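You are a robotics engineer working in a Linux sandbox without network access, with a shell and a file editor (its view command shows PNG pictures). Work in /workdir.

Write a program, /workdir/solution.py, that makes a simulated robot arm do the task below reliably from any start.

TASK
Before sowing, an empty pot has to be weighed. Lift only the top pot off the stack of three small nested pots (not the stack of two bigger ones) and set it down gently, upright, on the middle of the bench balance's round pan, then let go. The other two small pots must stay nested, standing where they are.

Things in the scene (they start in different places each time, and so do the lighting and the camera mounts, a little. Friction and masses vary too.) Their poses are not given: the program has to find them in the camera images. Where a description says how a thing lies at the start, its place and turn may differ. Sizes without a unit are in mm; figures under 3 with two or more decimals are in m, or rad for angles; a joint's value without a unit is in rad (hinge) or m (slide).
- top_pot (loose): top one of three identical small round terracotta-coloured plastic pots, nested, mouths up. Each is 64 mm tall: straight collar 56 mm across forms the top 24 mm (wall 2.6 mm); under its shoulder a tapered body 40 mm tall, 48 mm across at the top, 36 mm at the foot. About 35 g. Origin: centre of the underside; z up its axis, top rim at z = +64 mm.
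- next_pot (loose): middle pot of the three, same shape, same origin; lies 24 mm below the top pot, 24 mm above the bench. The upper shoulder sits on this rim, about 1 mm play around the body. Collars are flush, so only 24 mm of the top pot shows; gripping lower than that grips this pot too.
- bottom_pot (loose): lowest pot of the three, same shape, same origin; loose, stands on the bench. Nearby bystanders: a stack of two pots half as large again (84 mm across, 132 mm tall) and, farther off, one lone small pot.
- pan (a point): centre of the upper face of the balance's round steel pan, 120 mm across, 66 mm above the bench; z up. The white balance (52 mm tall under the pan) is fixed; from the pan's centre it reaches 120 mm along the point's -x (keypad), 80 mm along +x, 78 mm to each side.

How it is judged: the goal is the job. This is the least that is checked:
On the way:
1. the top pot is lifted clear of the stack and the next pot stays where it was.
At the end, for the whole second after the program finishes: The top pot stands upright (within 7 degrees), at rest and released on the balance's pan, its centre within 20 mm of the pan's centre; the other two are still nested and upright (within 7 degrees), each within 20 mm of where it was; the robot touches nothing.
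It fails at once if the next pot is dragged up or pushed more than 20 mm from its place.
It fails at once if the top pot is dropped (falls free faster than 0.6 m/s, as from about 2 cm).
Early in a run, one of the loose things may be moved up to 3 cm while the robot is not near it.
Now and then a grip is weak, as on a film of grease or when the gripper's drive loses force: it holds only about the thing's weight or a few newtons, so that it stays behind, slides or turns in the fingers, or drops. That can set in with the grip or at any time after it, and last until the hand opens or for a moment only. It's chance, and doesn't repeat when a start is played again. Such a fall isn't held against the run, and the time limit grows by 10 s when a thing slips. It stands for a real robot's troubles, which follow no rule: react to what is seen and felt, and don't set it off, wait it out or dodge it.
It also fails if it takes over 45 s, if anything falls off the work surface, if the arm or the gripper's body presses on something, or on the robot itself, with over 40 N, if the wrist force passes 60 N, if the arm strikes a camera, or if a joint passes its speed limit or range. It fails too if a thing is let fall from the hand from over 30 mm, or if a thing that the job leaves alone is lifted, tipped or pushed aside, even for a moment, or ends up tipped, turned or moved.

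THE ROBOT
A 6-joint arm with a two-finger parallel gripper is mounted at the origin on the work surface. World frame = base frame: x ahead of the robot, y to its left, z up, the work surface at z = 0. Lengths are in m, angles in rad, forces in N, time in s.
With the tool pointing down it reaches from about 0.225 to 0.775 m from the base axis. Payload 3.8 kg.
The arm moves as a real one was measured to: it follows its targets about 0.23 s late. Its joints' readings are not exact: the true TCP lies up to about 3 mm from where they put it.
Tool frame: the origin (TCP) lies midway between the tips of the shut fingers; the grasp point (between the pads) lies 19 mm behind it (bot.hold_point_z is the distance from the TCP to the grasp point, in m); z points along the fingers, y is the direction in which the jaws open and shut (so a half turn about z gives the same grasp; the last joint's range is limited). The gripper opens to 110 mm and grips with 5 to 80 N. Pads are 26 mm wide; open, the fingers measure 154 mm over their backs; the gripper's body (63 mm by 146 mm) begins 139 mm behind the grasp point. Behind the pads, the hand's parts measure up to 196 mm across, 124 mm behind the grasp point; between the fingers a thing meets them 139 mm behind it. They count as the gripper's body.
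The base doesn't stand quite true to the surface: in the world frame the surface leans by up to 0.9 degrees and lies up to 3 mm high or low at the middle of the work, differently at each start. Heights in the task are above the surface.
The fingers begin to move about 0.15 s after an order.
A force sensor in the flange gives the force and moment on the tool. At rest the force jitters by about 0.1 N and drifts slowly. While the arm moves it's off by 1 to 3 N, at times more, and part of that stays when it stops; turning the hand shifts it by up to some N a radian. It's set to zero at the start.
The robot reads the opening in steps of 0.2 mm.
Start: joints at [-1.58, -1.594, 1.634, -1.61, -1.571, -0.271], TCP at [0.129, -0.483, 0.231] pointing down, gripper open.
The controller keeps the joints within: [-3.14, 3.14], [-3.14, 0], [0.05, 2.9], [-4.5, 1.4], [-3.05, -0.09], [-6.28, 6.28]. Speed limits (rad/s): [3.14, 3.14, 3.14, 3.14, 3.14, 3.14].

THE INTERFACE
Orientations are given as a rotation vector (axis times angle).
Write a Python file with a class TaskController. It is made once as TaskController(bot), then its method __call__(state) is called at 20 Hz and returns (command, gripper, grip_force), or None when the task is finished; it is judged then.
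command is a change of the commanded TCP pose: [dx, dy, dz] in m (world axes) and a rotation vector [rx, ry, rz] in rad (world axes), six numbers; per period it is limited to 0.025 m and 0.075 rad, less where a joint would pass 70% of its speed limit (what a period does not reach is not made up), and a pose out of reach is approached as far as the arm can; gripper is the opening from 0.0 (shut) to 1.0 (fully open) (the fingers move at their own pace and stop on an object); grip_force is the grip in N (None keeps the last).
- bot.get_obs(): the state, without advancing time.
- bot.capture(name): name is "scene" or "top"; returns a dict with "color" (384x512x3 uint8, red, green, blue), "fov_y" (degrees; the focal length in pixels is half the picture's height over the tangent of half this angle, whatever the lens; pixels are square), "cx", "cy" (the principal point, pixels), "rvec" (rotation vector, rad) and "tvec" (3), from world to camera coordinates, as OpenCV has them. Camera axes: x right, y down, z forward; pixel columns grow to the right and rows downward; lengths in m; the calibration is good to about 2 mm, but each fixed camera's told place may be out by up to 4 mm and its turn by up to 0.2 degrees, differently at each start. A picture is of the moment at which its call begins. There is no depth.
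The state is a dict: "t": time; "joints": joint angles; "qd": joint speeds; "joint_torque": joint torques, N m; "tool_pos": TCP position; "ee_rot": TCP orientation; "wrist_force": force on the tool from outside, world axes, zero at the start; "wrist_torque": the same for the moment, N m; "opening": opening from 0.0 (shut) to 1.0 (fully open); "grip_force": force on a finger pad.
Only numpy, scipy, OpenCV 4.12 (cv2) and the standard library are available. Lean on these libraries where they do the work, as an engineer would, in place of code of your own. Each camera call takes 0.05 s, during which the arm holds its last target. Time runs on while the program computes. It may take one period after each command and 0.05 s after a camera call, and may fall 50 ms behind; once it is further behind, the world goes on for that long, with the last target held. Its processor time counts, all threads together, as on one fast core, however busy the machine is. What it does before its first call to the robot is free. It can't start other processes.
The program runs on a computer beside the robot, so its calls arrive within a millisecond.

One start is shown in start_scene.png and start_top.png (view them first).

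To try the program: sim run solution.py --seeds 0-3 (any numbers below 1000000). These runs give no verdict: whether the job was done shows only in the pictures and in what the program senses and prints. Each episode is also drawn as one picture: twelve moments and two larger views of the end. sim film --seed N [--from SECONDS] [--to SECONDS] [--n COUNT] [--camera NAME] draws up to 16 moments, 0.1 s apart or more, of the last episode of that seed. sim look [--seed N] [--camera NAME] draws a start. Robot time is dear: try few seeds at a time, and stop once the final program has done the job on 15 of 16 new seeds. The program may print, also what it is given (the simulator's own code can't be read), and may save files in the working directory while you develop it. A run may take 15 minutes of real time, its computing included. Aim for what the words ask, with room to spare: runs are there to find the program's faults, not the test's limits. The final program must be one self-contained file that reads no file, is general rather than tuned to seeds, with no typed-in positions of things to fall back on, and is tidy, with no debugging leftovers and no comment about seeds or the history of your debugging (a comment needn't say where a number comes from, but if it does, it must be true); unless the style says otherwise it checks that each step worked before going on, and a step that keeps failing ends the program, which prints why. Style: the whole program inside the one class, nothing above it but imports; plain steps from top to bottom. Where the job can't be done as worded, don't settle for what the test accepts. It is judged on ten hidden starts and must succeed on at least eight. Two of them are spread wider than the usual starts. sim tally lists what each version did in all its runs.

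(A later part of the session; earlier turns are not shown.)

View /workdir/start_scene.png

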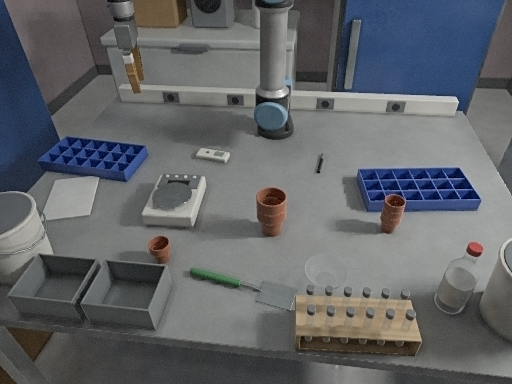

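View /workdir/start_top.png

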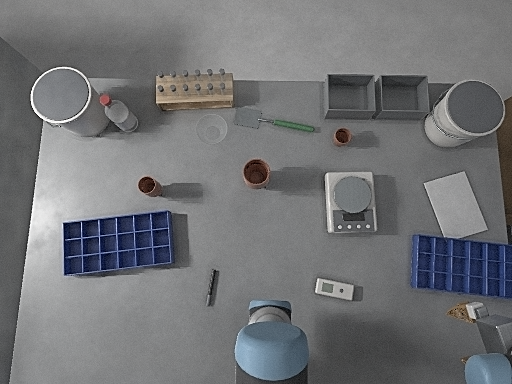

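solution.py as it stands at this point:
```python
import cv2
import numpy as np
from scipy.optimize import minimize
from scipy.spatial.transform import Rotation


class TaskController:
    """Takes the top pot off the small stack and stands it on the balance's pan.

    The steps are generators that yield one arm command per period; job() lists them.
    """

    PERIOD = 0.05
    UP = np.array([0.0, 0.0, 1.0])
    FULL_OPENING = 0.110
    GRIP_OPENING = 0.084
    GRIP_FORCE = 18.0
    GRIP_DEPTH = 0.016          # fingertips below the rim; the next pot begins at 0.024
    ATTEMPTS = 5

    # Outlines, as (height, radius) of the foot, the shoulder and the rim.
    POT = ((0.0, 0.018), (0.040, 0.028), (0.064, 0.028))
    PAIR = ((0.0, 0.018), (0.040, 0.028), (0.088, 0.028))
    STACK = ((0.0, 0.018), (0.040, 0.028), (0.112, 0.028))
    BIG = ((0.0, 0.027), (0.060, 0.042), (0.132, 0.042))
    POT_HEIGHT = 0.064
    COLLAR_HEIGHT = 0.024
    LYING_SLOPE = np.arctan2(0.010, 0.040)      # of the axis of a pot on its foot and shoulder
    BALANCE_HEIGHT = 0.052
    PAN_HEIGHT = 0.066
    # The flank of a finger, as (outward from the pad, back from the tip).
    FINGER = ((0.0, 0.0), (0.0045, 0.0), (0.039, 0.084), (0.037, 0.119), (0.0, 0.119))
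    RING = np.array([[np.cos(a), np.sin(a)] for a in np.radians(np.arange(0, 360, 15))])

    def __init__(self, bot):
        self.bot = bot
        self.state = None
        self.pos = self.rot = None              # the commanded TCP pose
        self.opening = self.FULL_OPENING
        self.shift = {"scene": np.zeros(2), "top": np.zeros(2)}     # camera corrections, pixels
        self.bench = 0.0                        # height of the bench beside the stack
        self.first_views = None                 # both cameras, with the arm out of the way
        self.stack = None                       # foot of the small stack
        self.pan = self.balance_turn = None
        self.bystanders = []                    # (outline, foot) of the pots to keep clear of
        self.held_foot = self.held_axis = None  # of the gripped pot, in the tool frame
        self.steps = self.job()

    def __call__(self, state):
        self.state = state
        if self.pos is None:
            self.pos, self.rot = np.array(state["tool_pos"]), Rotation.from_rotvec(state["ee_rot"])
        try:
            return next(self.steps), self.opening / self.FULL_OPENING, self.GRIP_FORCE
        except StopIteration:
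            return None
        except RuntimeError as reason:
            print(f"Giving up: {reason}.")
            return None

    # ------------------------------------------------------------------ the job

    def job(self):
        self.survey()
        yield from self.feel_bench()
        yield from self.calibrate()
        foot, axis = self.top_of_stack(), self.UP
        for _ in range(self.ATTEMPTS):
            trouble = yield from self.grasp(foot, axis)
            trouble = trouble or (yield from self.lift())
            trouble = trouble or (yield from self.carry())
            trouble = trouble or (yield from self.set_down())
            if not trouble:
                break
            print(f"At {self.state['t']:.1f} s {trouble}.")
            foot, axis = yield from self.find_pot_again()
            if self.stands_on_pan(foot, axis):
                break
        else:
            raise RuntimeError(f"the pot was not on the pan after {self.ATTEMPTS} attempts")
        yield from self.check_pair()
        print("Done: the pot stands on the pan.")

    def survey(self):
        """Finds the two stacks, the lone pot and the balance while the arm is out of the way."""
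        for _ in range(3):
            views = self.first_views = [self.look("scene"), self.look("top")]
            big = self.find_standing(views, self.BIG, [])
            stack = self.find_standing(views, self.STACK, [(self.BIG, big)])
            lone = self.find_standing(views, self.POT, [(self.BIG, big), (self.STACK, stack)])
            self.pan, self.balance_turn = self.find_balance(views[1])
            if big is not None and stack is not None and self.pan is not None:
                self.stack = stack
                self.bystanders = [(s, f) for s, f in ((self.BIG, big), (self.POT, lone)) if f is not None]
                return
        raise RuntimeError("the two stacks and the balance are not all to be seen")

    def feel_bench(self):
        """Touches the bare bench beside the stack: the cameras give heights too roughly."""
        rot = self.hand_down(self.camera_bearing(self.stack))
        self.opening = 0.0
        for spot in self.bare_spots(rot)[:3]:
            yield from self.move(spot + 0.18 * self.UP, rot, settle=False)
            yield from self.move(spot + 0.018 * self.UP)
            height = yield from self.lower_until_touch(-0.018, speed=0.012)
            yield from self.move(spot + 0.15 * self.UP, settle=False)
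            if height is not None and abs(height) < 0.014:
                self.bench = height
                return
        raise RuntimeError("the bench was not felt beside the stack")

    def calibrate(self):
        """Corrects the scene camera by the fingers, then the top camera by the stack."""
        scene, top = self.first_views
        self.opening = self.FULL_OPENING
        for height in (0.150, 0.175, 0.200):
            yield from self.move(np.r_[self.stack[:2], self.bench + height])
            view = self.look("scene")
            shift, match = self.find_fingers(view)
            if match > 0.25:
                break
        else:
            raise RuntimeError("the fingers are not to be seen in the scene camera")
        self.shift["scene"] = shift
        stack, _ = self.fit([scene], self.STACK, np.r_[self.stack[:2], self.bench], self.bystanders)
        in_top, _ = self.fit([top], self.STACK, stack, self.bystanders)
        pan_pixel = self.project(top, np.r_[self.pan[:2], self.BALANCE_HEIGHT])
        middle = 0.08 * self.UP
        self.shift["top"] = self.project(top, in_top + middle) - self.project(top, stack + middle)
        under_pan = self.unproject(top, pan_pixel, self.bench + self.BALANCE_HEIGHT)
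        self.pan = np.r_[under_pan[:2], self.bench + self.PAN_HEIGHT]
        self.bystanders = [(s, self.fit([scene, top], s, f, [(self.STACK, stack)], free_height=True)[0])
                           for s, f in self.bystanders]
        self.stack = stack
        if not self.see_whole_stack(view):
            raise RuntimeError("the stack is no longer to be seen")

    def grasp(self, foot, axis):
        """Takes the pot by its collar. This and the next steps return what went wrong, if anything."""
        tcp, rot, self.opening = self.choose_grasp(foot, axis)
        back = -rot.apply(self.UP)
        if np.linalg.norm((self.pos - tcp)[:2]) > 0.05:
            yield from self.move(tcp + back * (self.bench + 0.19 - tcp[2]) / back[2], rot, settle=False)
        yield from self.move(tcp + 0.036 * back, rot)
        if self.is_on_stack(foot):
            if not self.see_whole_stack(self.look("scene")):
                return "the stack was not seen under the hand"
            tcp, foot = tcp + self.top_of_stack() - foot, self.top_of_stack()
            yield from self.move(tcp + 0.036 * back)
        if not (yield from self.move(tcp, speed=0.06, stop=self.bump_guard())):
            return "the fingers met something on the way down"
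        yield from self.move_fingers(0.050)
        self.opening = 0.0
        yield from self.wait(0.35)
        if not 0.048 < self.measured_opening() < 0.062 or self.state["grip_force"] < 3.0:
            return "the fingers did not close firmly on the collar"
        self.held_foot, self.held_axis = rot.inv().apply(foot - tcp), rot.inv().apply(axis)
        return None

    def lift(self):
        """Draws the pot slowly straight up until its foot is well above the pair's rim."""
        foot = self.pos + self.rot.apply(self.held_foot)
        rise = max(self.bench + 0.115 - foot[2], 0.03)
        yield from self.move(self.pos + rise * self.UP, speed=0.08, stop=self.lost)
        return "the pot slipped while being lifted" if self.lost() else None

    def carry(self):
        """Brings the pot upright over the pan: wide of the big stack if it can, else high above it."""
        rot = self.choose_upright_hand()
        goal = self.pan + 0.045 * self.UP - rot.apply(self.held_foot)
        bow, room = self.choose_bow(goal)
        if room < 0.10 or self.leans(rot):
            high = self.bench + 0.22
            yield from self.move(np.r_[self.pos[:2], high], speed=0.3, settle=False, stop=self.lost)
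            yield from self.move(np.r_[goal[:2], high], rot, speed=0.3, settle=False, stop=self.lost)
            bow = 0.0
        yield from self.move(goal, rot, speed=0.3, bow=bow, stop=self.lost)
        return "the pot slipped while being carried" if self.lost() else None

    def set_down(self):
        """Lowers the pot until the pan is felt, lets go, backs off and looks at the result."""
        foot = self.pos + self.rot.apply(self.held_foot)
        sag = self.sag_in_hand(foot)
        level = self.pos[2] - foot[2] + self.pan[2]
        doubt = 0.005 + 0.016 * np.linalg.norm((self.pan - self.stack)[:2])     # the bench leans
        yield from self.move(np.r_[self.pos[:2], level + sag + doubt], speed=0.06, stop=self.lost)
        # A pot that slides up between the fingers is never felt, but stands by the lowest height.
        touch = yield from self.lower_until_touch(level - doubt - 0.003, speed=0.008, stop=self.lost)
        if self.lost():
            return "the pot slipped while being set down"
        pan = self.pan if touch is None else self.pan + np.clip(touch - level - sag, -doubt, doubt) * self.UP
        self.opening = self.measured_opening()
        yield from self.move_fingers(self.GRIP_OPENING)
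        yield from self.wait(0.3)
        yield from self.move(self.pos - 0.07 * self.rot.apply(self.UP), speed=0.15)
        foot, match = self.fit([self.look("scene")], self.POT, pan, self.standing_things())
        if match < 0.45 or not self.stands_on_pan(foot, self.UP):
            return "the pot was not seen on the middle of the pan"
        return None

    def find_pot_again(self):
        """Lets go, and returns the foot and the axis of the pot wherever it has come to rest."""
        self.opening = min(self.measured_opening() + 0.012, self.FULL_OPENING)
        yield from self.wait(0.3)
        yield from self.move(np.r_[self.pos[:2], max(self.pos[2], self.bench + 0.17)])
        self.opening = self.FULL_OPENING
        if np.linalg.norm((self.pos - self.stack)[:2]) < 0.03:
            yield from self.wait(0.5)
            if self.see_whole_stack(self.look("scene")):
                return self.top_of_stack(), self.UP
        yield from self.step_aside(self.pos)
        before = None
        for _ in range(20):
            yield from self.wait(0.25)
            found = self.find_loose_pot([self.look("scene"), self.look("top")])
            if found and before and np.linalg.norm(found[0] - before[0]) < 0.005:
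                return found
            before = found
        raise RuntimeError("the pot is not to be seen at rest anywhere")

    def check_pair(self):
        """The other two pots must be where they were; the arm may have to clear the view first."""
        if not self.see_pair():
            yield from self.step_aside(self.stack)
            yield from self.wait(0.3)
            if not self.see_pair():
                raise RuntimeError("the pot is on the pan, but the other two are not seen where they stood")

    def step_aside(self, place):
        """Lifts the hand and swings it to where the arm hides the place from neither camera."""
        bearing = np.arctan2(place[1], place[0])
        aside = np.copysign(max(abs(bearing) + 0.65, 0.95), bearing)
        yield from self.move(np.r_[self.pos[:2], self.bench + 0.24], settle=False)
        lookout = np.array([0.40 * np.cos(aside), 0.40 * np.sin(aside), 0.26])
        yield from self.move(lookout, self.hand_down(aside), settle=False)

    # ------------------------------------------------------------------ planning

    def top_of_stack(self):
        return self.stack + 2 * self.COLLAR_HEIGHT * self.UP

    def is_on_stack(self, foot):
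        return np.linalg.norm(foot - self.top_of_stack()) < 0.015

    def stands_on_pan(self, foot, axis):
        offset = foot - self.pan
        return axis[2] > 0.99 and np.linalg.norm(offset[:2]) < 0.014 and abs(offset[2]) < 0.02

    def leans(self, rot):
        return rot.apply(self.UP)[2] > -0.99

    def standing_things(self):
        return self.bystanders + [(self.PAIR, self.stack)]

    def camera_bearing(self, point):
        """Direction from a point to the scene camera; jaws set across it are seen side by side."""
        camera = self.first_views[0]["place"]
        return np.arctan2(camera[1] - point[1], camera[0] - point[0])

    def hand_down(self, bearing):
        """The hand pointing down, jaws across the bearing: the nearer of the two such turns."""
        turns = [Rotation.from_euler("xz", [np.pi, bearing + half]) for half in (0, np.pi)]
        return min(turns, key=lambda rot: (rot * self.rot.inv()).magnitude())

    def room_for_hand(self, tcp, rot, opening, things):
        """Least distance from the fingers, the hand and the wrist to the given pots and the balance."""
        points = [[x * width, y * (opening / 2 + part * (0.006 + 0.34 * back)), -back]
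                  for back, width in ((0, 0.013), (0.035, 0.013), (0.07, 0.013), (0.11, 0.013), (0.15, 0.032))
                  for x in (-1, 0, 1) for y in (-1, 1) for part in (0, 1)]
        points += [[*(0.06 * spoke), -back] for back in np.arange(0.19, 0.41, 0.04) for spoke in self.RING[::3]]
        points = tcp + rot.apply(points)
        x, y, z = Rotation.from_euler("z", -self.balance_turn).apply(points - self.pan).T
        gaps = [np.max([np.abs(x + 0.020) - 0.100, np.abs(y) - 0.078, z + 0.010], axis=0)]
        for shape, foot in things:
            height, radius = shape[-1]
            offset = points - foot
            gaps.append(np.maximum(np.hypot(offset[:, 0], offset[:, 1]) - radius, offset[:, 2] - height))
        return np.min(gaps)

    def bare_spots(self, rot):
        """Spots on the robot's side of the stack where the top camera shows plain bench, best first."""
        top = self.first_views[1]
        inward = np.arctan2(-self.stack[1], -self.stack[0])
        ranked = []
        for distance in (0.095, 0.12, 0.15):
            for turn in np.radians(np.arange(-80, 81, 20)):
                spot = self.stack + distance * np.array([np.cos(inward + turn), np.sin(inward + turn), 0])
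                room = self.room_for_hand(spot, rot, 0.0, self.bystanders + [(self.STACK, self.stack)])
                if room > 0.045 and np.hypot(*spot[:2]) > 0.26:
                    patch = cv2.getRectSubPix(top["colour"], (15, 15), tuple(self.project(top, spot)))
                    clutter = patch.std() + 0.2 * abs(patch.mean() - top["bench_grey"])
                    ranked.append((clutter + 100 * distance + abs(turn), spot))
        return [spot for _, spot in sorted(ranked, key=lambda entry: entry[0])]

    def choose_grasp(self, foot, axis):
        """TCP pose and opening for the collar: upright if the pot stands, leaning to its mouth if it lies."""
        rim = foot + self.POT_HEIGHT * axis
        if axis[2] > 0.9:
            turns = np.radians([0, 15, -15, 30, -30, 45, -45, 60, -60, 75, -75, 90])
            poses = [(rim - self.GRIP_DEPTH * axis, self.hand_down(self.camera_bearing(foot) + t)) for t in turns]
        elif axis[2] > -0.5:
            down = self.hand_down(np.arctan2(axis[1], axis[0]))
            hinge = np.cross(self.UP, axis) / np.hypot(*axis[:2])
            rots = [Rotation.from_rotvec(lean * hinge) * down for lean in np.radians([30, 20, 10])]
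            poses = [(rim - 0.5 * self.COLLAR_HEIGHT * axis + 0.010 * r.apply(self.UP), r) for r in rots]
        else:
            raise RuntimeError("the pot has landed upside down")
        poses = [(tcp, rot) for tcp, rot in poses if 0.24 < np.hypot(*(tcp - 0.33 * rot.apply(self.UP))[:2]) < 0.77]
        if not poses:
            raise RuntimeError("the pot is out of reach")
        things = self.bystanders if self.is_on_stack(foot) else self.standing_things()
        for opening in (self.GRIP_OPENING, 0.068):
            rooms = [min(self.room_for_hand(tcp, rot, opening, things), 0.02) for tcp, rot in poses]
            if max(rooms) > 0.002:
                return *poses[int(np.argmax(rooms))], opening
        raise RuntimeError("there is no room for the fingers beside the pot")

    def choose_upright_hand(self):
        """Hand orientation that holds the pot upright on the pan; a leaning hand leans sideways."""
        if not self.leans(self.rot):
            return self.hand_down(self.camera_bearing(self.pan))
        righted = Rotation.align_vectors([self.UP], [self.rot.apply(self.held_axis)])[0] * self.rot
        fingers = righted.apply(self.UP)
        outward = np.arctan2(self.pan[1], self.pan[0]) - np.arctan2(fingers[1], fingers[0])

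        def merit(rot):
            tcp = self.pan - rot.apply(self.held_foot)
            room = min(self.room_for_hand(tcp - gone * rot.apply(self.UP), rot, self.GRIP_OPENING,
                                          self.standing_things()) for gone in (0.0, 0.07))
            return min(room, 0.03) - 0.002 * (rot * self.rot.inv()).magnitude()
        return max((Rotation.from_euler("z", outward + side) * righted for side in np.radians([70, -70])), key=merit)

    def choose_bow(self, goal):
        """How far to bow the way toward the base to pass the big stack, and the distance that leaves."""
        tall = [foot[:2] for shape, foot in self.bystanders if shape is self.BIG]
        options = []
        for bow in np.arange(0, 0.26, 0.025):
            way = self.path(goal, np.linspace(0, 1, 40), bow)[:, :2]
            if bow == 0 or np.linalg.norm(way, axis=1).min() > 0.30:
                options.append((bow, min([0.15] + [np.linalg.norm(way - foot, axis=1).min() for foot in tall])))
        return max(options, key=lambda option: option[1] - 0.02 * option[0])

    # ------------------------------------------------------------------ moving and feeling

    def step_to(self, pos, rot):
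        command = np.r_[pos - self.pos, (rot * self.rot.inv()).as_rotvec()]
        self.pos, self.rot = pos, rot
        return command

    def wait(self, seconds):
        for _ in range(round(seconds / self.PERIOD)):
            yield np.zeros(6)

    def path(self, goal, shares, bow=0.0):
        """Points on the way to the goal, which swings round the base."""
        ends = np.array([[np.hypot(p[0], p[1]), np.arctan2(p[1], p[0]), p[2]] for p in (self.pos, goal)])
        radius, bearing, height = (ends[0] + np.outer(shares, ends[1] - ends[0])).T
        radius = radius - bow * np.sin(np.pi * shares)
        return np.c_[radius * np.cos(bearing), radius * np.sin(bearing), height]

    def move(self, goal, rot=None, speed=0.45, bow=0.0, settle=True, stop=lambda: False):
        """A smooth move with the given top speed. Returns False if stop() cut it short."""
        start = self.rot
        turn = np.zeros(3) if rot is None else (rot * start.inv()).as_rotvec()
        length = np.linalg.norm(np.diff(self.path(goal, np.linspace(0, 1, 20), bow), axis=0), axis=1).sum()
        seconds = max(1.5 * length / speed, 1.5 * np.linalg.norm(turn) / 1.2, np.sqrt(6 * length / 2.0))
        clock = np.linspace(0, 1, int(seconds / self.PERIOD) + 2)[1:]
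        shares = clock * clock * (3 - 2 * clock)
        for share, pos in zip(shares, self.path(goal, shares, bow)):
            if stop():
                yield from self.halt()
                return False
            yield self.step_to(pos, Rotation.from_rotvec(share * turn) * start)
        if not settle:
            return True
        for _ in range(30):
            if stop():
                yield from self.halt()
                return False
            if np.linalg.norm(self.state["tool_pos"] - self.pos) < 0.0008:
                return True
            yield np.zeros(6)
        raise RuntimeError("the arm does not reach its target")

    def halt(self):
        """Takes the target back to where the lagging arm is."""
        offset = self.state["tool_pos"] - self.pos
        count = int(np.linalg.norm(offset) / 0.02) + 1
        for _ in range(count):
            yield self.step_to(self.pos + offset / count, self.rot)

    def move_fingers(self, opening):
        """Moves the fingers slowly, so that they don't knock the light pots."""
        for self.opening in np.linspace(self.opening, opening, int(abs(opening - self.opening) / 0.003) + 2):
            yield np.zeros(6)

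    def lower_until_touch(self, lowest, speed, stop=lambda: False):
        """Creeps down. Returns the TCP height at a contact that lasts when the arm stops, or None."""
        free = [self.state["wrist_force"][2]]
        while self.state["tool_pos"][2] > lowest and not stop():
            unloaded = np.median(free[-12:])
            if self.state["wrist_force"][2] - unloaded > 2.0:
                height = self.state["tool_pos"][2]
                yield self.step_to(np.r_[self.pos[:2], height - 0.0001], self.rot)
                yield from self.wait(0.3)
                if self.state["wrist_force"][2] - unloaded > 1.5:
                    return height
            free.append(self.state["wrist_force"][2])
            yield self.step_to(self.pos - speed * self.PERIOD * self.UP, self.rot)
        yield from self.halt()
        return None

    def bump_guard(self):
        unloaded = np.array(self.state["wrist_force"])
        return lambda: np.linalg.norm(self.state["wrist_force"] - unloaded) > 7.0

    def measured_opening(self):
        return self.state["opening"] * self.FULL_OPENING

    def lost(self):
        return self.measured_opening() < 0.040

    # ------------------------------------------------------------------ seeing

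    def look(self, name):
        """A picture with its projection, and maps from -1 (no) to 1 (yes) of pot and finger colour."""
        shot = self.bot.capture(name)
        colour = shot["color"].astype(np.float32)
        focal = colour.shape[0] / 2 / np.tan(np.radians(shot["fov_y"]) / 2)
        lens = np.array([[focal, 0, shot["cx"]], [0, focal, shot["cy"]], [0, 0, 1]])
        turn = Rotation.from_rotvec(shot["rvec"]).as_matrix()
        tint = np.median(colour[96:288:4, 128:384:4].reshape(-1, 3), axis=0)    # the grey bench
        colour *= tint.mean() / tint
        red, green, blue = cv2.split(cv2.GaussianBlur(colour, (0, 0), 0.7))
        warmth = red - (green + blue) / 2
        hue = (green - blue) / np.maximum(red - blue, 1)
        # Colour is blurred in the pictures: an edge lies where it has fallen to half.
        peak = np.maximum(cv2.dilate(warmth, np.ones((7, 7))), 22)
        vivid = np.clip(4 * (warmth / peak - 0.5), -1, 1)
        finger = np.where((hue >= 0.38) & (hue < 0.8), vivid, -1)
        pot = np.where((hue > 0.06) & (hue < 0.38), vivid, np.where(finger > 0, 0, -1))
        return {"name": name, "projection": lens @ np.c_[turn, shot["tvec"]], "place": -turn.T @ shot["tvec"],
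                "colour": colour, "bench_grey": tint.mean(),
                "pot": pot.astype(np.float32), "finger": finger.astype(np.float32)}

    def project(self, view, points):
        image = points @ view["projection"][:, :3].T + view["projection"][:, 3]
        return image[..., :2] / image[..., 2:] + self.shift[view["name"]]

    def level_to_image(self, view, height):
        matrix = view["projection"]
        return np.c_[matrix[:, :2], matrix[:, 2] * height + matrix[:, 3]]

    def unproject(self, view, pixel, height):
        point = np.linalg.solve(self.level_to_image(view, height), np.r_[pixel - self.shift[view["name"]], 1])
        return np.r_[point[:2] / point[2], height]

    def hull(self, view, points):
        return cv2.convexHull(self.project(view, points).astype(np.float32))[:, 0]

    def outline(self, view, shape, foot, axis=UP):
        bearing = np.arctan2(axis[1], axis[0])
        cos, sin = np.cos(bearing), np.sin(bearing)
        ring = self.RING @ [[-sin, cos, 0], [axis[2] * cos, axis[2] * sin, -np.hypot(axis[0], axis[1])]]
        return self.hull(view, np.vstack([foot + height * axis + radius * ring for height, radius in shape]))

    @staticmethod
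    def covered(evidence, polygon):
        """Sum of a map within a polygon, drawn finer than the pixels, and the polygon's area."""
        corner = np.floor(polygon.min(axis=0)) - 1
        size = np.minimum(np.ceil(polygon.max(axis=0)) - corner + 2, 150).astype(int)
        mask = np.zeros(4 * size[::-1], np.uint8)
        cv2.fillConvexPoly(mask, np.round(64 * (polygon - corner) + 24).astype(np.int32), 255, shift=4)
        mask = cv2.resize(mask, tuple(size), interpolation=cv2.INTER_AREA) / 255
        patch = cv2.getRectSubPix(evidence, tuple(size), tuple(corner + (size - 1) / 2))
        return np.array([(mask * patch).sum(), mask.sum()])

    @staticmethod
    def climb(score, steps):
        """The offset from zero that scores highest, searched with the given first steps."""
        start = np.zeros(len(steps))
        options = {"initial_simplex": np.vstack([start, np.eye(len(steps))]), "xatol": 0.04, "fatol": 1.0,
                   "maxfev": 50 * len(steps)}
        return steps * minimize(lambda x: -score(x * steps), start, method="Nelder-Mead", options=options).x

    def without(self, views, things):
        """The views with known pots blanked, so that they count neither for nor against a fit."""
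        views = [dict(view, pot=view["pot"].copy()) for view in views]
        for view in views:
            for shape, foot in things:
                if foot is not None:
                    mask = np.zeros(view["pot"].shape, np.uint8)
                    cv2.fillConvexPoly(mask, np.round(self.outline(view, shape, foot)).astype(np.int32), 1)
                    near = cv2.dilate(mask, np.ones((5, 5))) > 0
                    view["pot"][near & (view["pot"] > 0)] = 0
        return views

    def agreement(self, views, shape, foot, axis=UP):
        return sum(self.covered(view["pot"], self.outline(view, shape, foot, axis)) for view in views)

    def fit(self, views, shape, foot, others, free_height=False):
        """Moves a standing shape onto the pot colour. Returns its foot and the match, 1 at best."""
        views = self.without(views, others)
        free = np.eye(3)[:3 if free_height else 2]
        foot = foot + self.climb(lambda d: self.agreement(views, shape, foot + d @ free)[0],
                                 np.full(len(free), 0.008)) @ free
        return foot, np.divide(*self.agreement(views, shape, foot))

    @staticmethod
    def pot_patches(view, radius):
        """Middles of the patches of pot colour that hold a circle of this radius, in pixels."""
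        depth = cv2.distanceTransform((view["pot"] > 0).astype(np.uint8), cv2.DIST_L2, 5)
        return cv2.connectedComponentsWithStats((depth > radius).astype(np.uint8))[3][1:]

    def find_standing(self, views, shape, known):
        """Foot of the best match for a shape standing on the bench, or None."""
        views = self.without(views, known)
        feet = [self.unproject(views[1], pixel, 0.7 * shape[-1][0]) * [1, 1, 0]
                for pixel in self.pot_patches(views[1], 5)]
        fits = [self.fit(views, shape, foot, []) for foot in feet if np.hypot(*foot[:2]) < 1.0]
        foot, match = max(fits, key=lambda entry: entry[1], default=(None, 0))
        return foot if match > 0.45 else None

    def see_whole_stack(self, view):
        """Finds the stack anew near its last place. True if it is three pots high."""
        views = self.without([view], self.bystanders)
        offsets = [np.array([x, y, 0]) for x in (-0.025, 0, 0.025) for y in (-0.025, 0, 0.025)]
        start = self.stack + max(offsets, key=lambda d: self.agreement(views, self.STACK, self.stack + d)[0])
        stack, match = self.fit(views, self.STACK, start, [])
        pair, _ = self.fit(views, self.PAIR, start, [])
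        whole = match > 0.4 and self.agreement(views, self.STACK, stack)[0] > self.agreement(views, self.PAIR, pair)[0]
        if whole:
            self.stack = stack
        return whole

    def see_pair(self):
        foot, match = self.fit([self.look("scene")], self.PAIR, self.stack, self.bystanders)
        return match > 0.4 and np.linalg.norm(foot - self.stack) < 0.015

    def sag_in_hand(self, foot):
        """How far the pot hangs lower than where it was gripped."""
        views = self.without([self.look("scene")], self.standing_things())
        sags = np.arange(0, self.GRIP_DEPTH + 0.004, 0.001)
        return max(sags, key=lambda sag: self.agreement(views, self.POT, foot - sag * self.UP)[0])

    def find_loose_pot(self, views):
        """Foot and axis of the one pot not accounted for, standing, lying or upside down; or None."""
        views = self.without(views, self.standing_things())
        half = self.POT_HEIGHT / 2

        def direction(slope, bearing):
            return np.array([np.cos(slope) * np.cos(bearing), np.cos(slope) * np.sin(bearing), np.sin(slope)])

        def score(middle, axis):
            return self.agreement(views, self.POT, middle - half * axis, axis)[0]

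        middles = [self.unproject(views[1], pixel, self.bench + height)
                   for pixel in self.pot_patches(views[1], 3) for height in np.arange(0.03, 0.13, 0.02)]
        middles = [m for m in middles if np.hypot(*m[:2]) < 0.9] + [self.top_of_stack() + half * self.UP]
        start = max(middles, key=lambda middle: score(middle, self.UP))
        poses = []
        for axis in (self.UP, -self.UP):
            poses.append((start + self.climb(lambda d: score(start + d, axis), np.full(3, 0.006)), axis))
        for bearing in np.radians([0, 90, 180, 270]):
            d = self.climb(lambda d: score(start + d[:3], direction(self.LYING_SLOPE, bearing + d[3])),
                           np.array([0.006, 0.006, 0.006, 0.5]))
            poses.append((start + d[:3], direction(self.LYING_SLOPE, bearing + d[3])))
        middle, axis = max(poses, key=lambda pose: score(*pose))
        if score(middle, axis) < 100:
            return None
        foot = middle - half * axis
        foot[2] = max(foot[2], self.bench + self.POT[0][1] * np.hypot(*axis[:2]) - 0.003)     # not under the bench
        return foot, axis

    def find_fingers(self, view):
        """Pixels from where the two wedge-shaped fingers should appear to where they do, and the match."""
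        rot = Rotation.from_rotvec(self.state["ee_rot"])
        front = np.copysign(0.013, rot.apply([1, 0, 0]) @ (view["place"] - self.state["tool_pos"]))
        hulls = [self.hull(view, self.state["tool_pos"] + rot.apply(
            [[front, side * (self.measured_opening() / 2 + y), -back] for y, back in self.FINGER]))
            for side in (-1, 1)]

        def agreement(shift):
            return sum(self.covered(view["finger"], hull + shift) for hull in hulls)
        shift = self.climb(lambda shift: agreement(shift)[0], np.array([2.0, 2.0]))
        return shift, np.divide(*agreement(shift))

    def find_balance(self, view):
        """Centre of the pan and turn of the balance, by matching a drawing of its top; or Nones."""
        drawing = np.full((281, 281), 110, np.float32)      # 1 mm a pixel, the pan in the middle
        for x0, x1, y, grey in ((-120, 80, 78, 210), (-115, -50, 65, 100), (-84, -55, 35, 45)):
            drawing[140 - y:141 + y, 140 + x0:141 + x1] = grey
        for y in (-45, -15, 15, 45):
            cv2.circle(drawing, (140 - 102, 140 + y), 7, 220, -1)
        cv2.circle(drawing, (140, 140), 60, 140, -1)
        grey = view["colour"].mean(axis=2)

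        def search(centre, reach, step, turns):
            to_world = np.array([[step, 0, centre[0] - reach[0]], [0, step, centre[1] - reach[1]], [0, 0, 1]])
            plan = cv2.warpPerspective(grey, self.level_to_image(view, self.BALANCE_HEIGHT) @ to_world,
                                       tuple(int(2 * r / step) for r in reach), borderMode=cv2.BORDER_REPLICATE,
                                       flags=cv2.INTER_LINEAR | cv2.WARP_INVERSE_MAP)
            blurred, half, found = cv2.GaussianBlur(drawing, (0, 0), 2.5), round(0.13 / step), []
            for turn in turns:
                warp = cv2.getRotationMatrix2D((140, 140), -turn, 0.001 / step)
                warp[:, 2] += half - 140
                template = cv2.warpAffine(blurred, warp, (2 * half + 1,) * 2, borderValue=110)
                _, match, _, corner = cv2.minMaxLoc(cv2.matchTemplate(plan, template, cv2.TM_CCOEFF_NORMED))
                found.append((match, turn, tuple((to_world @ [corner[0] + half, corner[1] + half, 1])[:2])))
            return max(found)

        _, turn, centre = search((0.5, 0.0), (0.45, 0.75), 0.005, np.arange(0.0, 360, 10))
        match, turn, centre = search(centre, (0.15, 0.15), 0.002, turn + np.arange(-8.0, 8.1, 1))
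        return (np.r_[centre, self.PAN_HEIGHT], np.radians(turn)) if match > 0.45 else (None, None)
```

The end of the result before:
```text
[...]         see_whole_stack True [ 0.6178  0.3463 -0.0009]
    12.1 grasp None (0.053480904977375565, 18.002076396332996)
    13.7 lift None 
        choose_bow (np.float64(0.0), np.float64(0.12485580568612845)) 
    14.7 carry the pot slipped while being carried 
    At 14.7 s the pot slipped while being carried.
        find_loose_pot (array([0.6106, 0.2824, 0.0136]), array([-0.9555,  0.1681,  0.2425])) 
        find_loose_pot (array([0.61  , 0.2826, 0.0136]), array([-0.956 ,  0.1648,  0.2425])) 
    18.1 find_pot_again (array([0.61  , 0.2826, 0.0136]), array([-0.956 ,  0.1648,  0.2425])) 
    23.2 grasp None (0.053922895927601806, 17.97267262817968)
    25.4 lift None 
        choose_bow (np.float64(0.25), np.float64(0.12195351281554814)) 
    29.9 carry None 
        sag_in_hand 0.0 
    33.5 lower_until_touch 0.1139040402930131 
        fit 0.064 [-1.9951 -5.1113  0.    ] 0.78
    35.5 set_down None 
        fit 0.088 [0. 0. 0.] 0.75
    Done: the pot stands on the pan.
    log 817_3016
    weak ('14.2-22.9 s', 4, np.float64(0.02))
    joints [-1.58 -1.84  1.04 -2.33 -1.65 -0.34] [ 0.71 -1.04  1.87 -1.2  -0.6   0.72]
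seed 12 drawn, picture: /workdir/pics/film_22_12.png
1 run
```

```bash
cd /workdir; cat > c5.py <<'E'
import pickle,cv2,numpy as np,sys
from solution import TaskController as T
class B:
    def capture(s,n): return s.r
d=pickle.load(open('ex/561_2988.pkl','rb'));b=B();c=T(b);c.__dict__.update(d['v']);t=[];u=[]
for n,b.r,st in d['shots']:
    if n!='scene':continue
    v=c.look(n);k=7;im=cv2.resize(b.r['color'][...,::-1],None,fx=k,fy=k,interpolation=cv2.INTER_CUBIC)
    e=cv2.resize(((v['pot']+1)*127).astype(np.uint8),None,fx=k,fy=k)[...,None].repeat(3,2)
    for sh in(c.STACK,c.PAIR):
        f,m=c.fit([v],sh,c.stack,c.bystanders);print(f,m,c.agreement([v],sh,f))
    cv2.polylines(im,[np.round((c.outline(v,c.STACK,c.stack)+.5)*k-.5).astype(np.int32)],True,(0,255,0))
    p=tuple(np.round(c.project(v,c.stack)*k+[0,-150]));t.append(np.hstack([cv2.getRectSubPix(x,(700,560),p) for x in(im,e)]))
cv2.imwrite('z.png',np.vstack(t))
E
python3 c5.py
```

View /workdir/z.png

View /workdir/pics/film_22_12.png

```text
[ 0.46194443 -0.38305751 -0.00086954] 0.5403240619295928 [330.17402344 611.06666667]
[ 0.4401077  -0.3955503  -0.00086954] 0.7931574425588768 [380.08104647 479.2       ]
[ 0.460676   -0.3838932  -0.00086954] 0.5335252837085814 [325.52574428 610.14117647]
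[ 0.43974325 -0.39602664 -0.00086954] 0.7907013636323083 [377.97075576 478.01960784]
```

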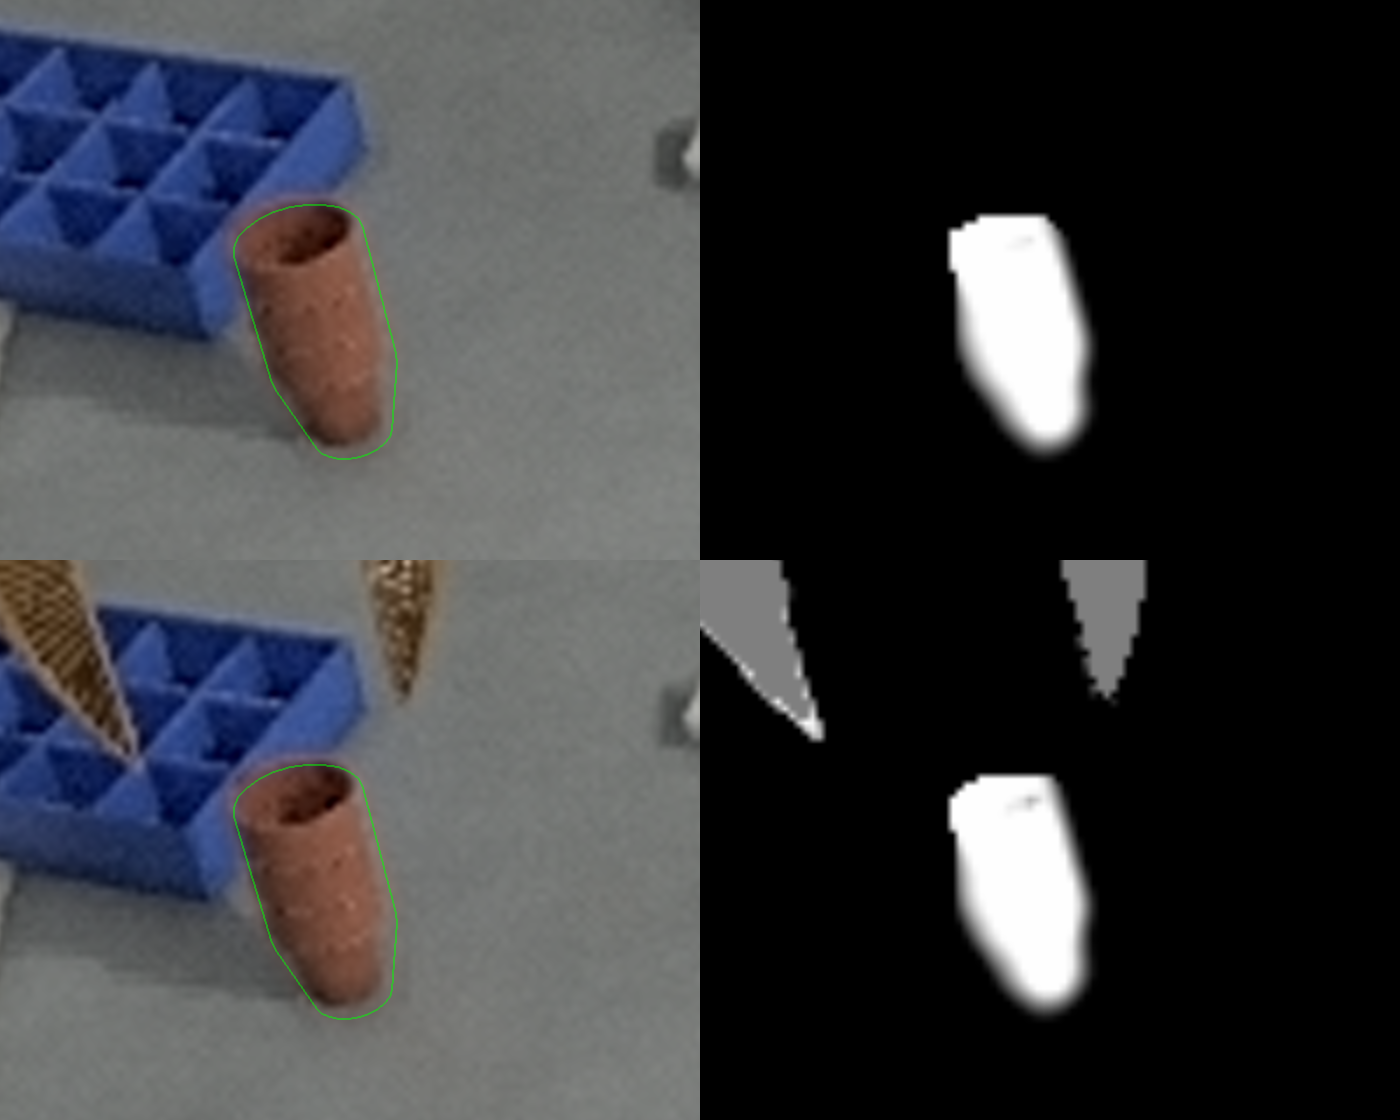

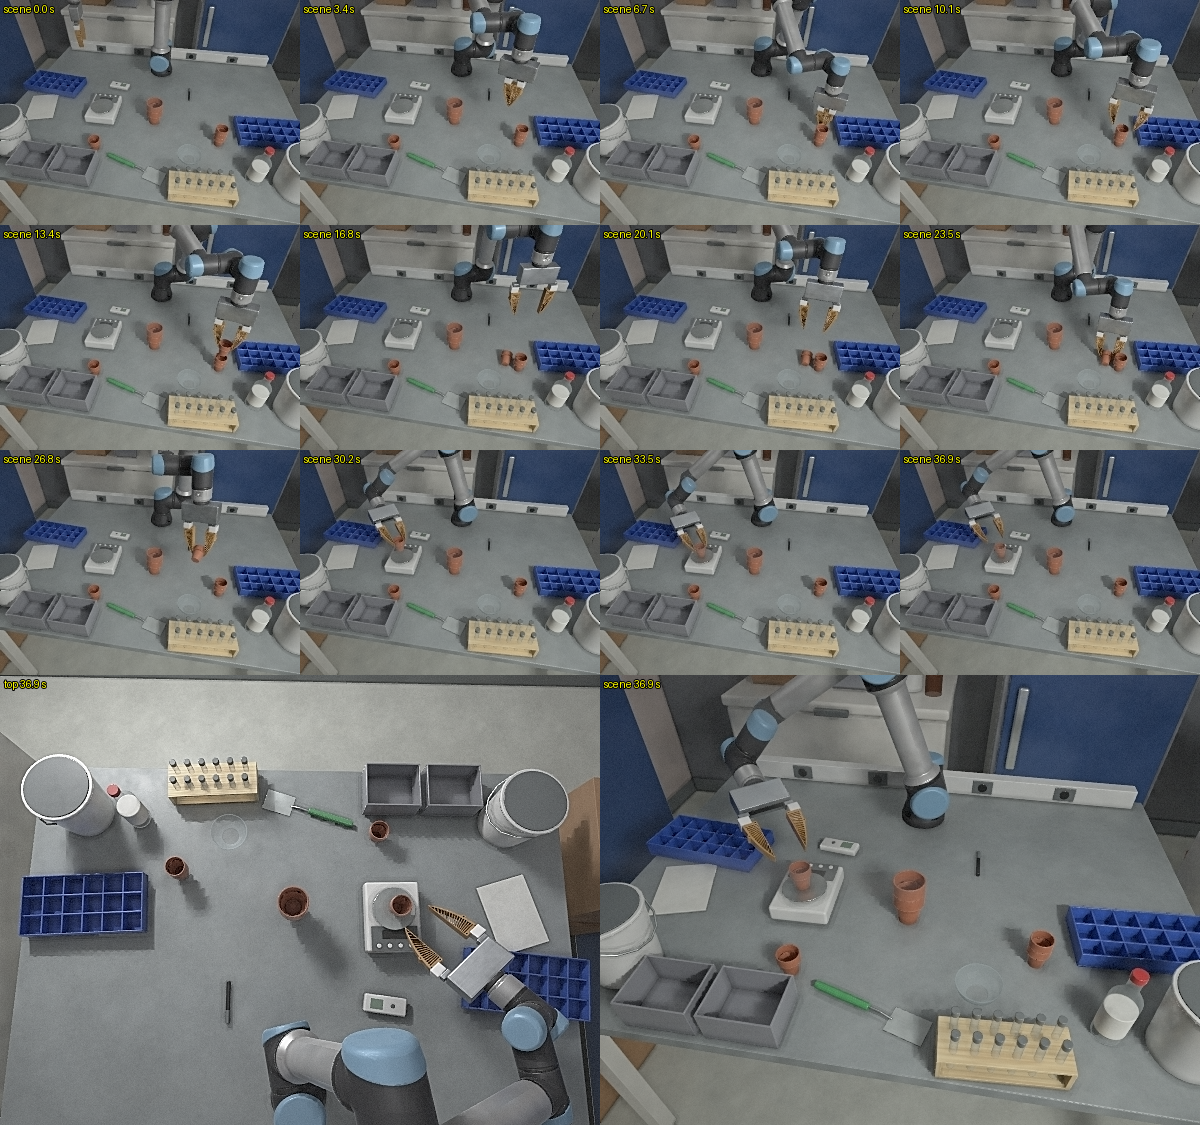

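```bash
cd /workdir; cp solution.py old.py; python3 - <<'E'
s=open('solution.py').read()
def rep(a,b,n=1):
    global s
    assert s.count(a)==n,a
    s=s.replace(a,b)
def between(a,b,new):
    global s
    i=s.index(a);j=s.index(b,i);s=s[:i]+new+s[j:]
between("        warmth = red -",'        return {"name"','''        warmth = red - (green + blue) / 2
        redness = red - green - 0.27 * (green - blue)       # about zero on grey and on the blue trays
        # Colour is blurred in the pictures: edges take their hue from the vivid pixels next to them,
        # and lie where the colour has fallen to half.
        weight = np.maximum(warmth, 0.1) ** 2
        hue = (cv2.GaussianBlur(weight * (green - blue), (0, 0), 1.3)
               / np.maximum(cv2.GaussianBlur(weight * (red - blue), (0, 0), 1.3), 1e-3))

        def vivid(channel, least):
            return np.clip(4 * channel / np.maximum(cv2.dilate(channel, np.ones((7, 7))), least) - 2, -1, 1)
        finger = np.where((hue >= 0.38) & (hue < 0.8), vivid(warmth, 22), -1)
        pot = np.where((hue > 0.06) & (hue < 0.38), vivid(redness, 18), np.where(finger > 0, 0, -1))
''')
between("    def see_whole_stack(","    def see_pair(",'''    def track_stack(self, view):
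        """Finds the stack anew near its last place, since it may have been moved. True if found."""
        views = self.without([view], self.bystanders)
        offsets = [np.array([x, y, 0]) for x in (-0.025, 0, 0.025) for y in (-0.025, 0, 0.025)]
        start = self.stack + max(offsets, key=lambda d: self.agreement(views, self.STACK, self.stack + d)[0])
        stack, match = self.fit(views, self.STACK, start, [])
        if match > 0.4:
            self.stack = stack
        return match > 0.4

    def see_pot_on_stack(self):
        """True if pot colour fills the place of a third collar on the pair."""
        views = self.without([self.look("scene")], self.bystanders)
        collar = self.agreement(views, self.STACK, self.stack) - self.agreement(views, self.PAIR, self.stack)
        return np.divide(*collar) > 0.0

''')
rep('''            if self.see_whole_stack(self.look("scene")):
''','''            if self.see_pot_on_stack():
''')
rep("see_whole_stack","track_stack",2)
open('solution.py','w').write(s)
h=open('hooks.txt').read().replace("'see_whole_stack','find","'track_stack','see_pot_on_stack','find").replace("see_whole_stack","track_stack")
open('hooks.txt','w').write(h)
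E
cat > c6.py <<'E'
import pickle,cv2,numpy as np,sys,glob
from solution import TaskController as T
from old import TaskController as O
np.set_printoptions(precision=2,suppress=True,linewidth=200)
class B:
    def capture(s,n): return s.d[n]
t=[]
for f in sorted(glob.glob('ex/*_*.pkl')):
    d=pickle.load(open(f,'rb'))
    if len(d['shots'])>12 or 'bench' not in d['v'] or not d['v']['bench']: continue
    b=B();out=[]
    for K in(O,T):
        b.d={n:r for n,r,_ in d['shots'][:2]};c=K(b);c.survey();s0=c.stack;c.__dict__.update(d['v'])
        b.d={'scene':d['shots'][2][1]};c.state=d['shots'][2][2];v=c.look('scene');c.shift=dict(c.shift,scene=np.zeros(2));sh,m=c.find_fingers(v);c.shift['scene']=sh
        p,m2=c.fit([v],c.STACK,c.stack,c.bystanders);out+=[sh,round(m,2),(p-c.stack)[:2]*1e3,round(m2,2)]
    c.stack=p
    col=lambda v:round(np.divide(*(c.agreement([v],c.STACK,p)-c.agreement([v],c.PAIR,p))),2)
    b.d={'scene':[s for s in d['shots'] if s[0]=='scene'][-1][1]}
    print(f,*out,'collar',col(v),col(c.look('scene')))
    b.d={'scene':d['shots'][2][1]}
    k=6;im=cv2.resize(b.d['scene']['color'][...,::-1],None,fx=k,fy=k,interpolation=cv2.INTER_CUBIC)
    cv2.drawContours(im,cv2.findContours((cv2.resize(v['pot'],None,fx=k,fy=k)>0.01).astype(np.uint8),0,1)[0],-1,(255,0,0))
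    cv2.polylines(im,[np.round((c.outline(v,c.STACK,p)+.5)*k-.5).astype(np.int32)],True,(0,255,0))
    t.append(cv2.getRectSubPix(im,(300,400),tuple(np.round(c.project(v,p)*k+[0,-130]))))
t+=[t[0]*0]*(-len(t)%6)
cv2.imwrite('z.png',np.vstack([np.hstack(t[i:i+6]) for i in range(0,len(t),6)]))
E
python3 c6.py
```

View /workdir/z.png

```text
ex/253_2770.pkl [ 0.03 -1.66] 0.9 [-0.07 -0.2 ] 0.68 [ 0.03 -1.66] 0.9 [0. 0.] 0.71 collar 0.57 -0.98
ex/303_2993.pkl [ 0.6  -1.78] 0.61 [ 1.02 -0.01] 0.83 [ 0.6  -1.78] 0.61 [1.04 0.17] 0.84 collar 0.76 -0.91
ex/427_2921.pkl [ 1.43 -0.96] 0.86 [ 0.27 -0.57] 0.79 [ 1.43 -0.96] 0.86 [ 0.21 -0.6 ] 0.79 collar 0.65 -0.93
ex/445_3299.pkl [ 2.56 -1.42] 0.76 [0.83 0.19] 0.81 [ 2.55 -1.31] 0.79 [0.32 0.67] 0.85 collar 0.76 -0.84
ex/482_3033.pkl [ 1.62 -3.35] 0.87 [ 9.38 -2.23] 0.86 [ 1.74 -3.58] 0.89 [10.59 -2.37] 0.87 collar 0.78 -0.89
ex/540_3083.pkl [ 1.76 -2.61] 0.62 [0. 0.] 0.87 [ 1.73 -2.56] 0.63 [ 0.06 -0.02] 0.88 collar 0.8 -0.87
ex/561_2988.pkl [-0.91 -1.84] 0.67 [-1.27 -0.84] 0.53 [-1.09 -1.65] 0.73 [-2.1  -0.74] 0.62 collar 0.52 0.52
ex/606_2674.pkl [-0.11  0.43] 0.88 [0. 0.] 0.74 [-0.11  0.43] 0.88 [0. 0.] 0.74 collar 0.58 -0.94
ex/609_3232.pkl [ 0.27 -0.29] 0.89 [0. 0.] 0.77 [ 0.27 -0.29] 0.89 [0.47 0.08] 0.77 collar 0.61 -0.87
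ex/620_3050.pkl [ 0.3  -0.83] 0.86 [ 1.2  -0.93] 0.77 [ 0.3  -0.83] 0.86 [ 1.33 -1.19] 0.78 collar 0.67 -0.95
ex/675_3164.pkl [1.01 0.77] 0.75 [8.53 5.08] 0.78 [1.01 0.54] 0.78 [9.53 5.37] 0.79 collar 0.68 -0.94
ex/817_3016.pkl [0.94 0.32] 0.75 [0. 0.] 0.76 [1.02 0.71] 0.79 [-1.58 -0.2 ] 0.77 collar 0.66 -0.93
```

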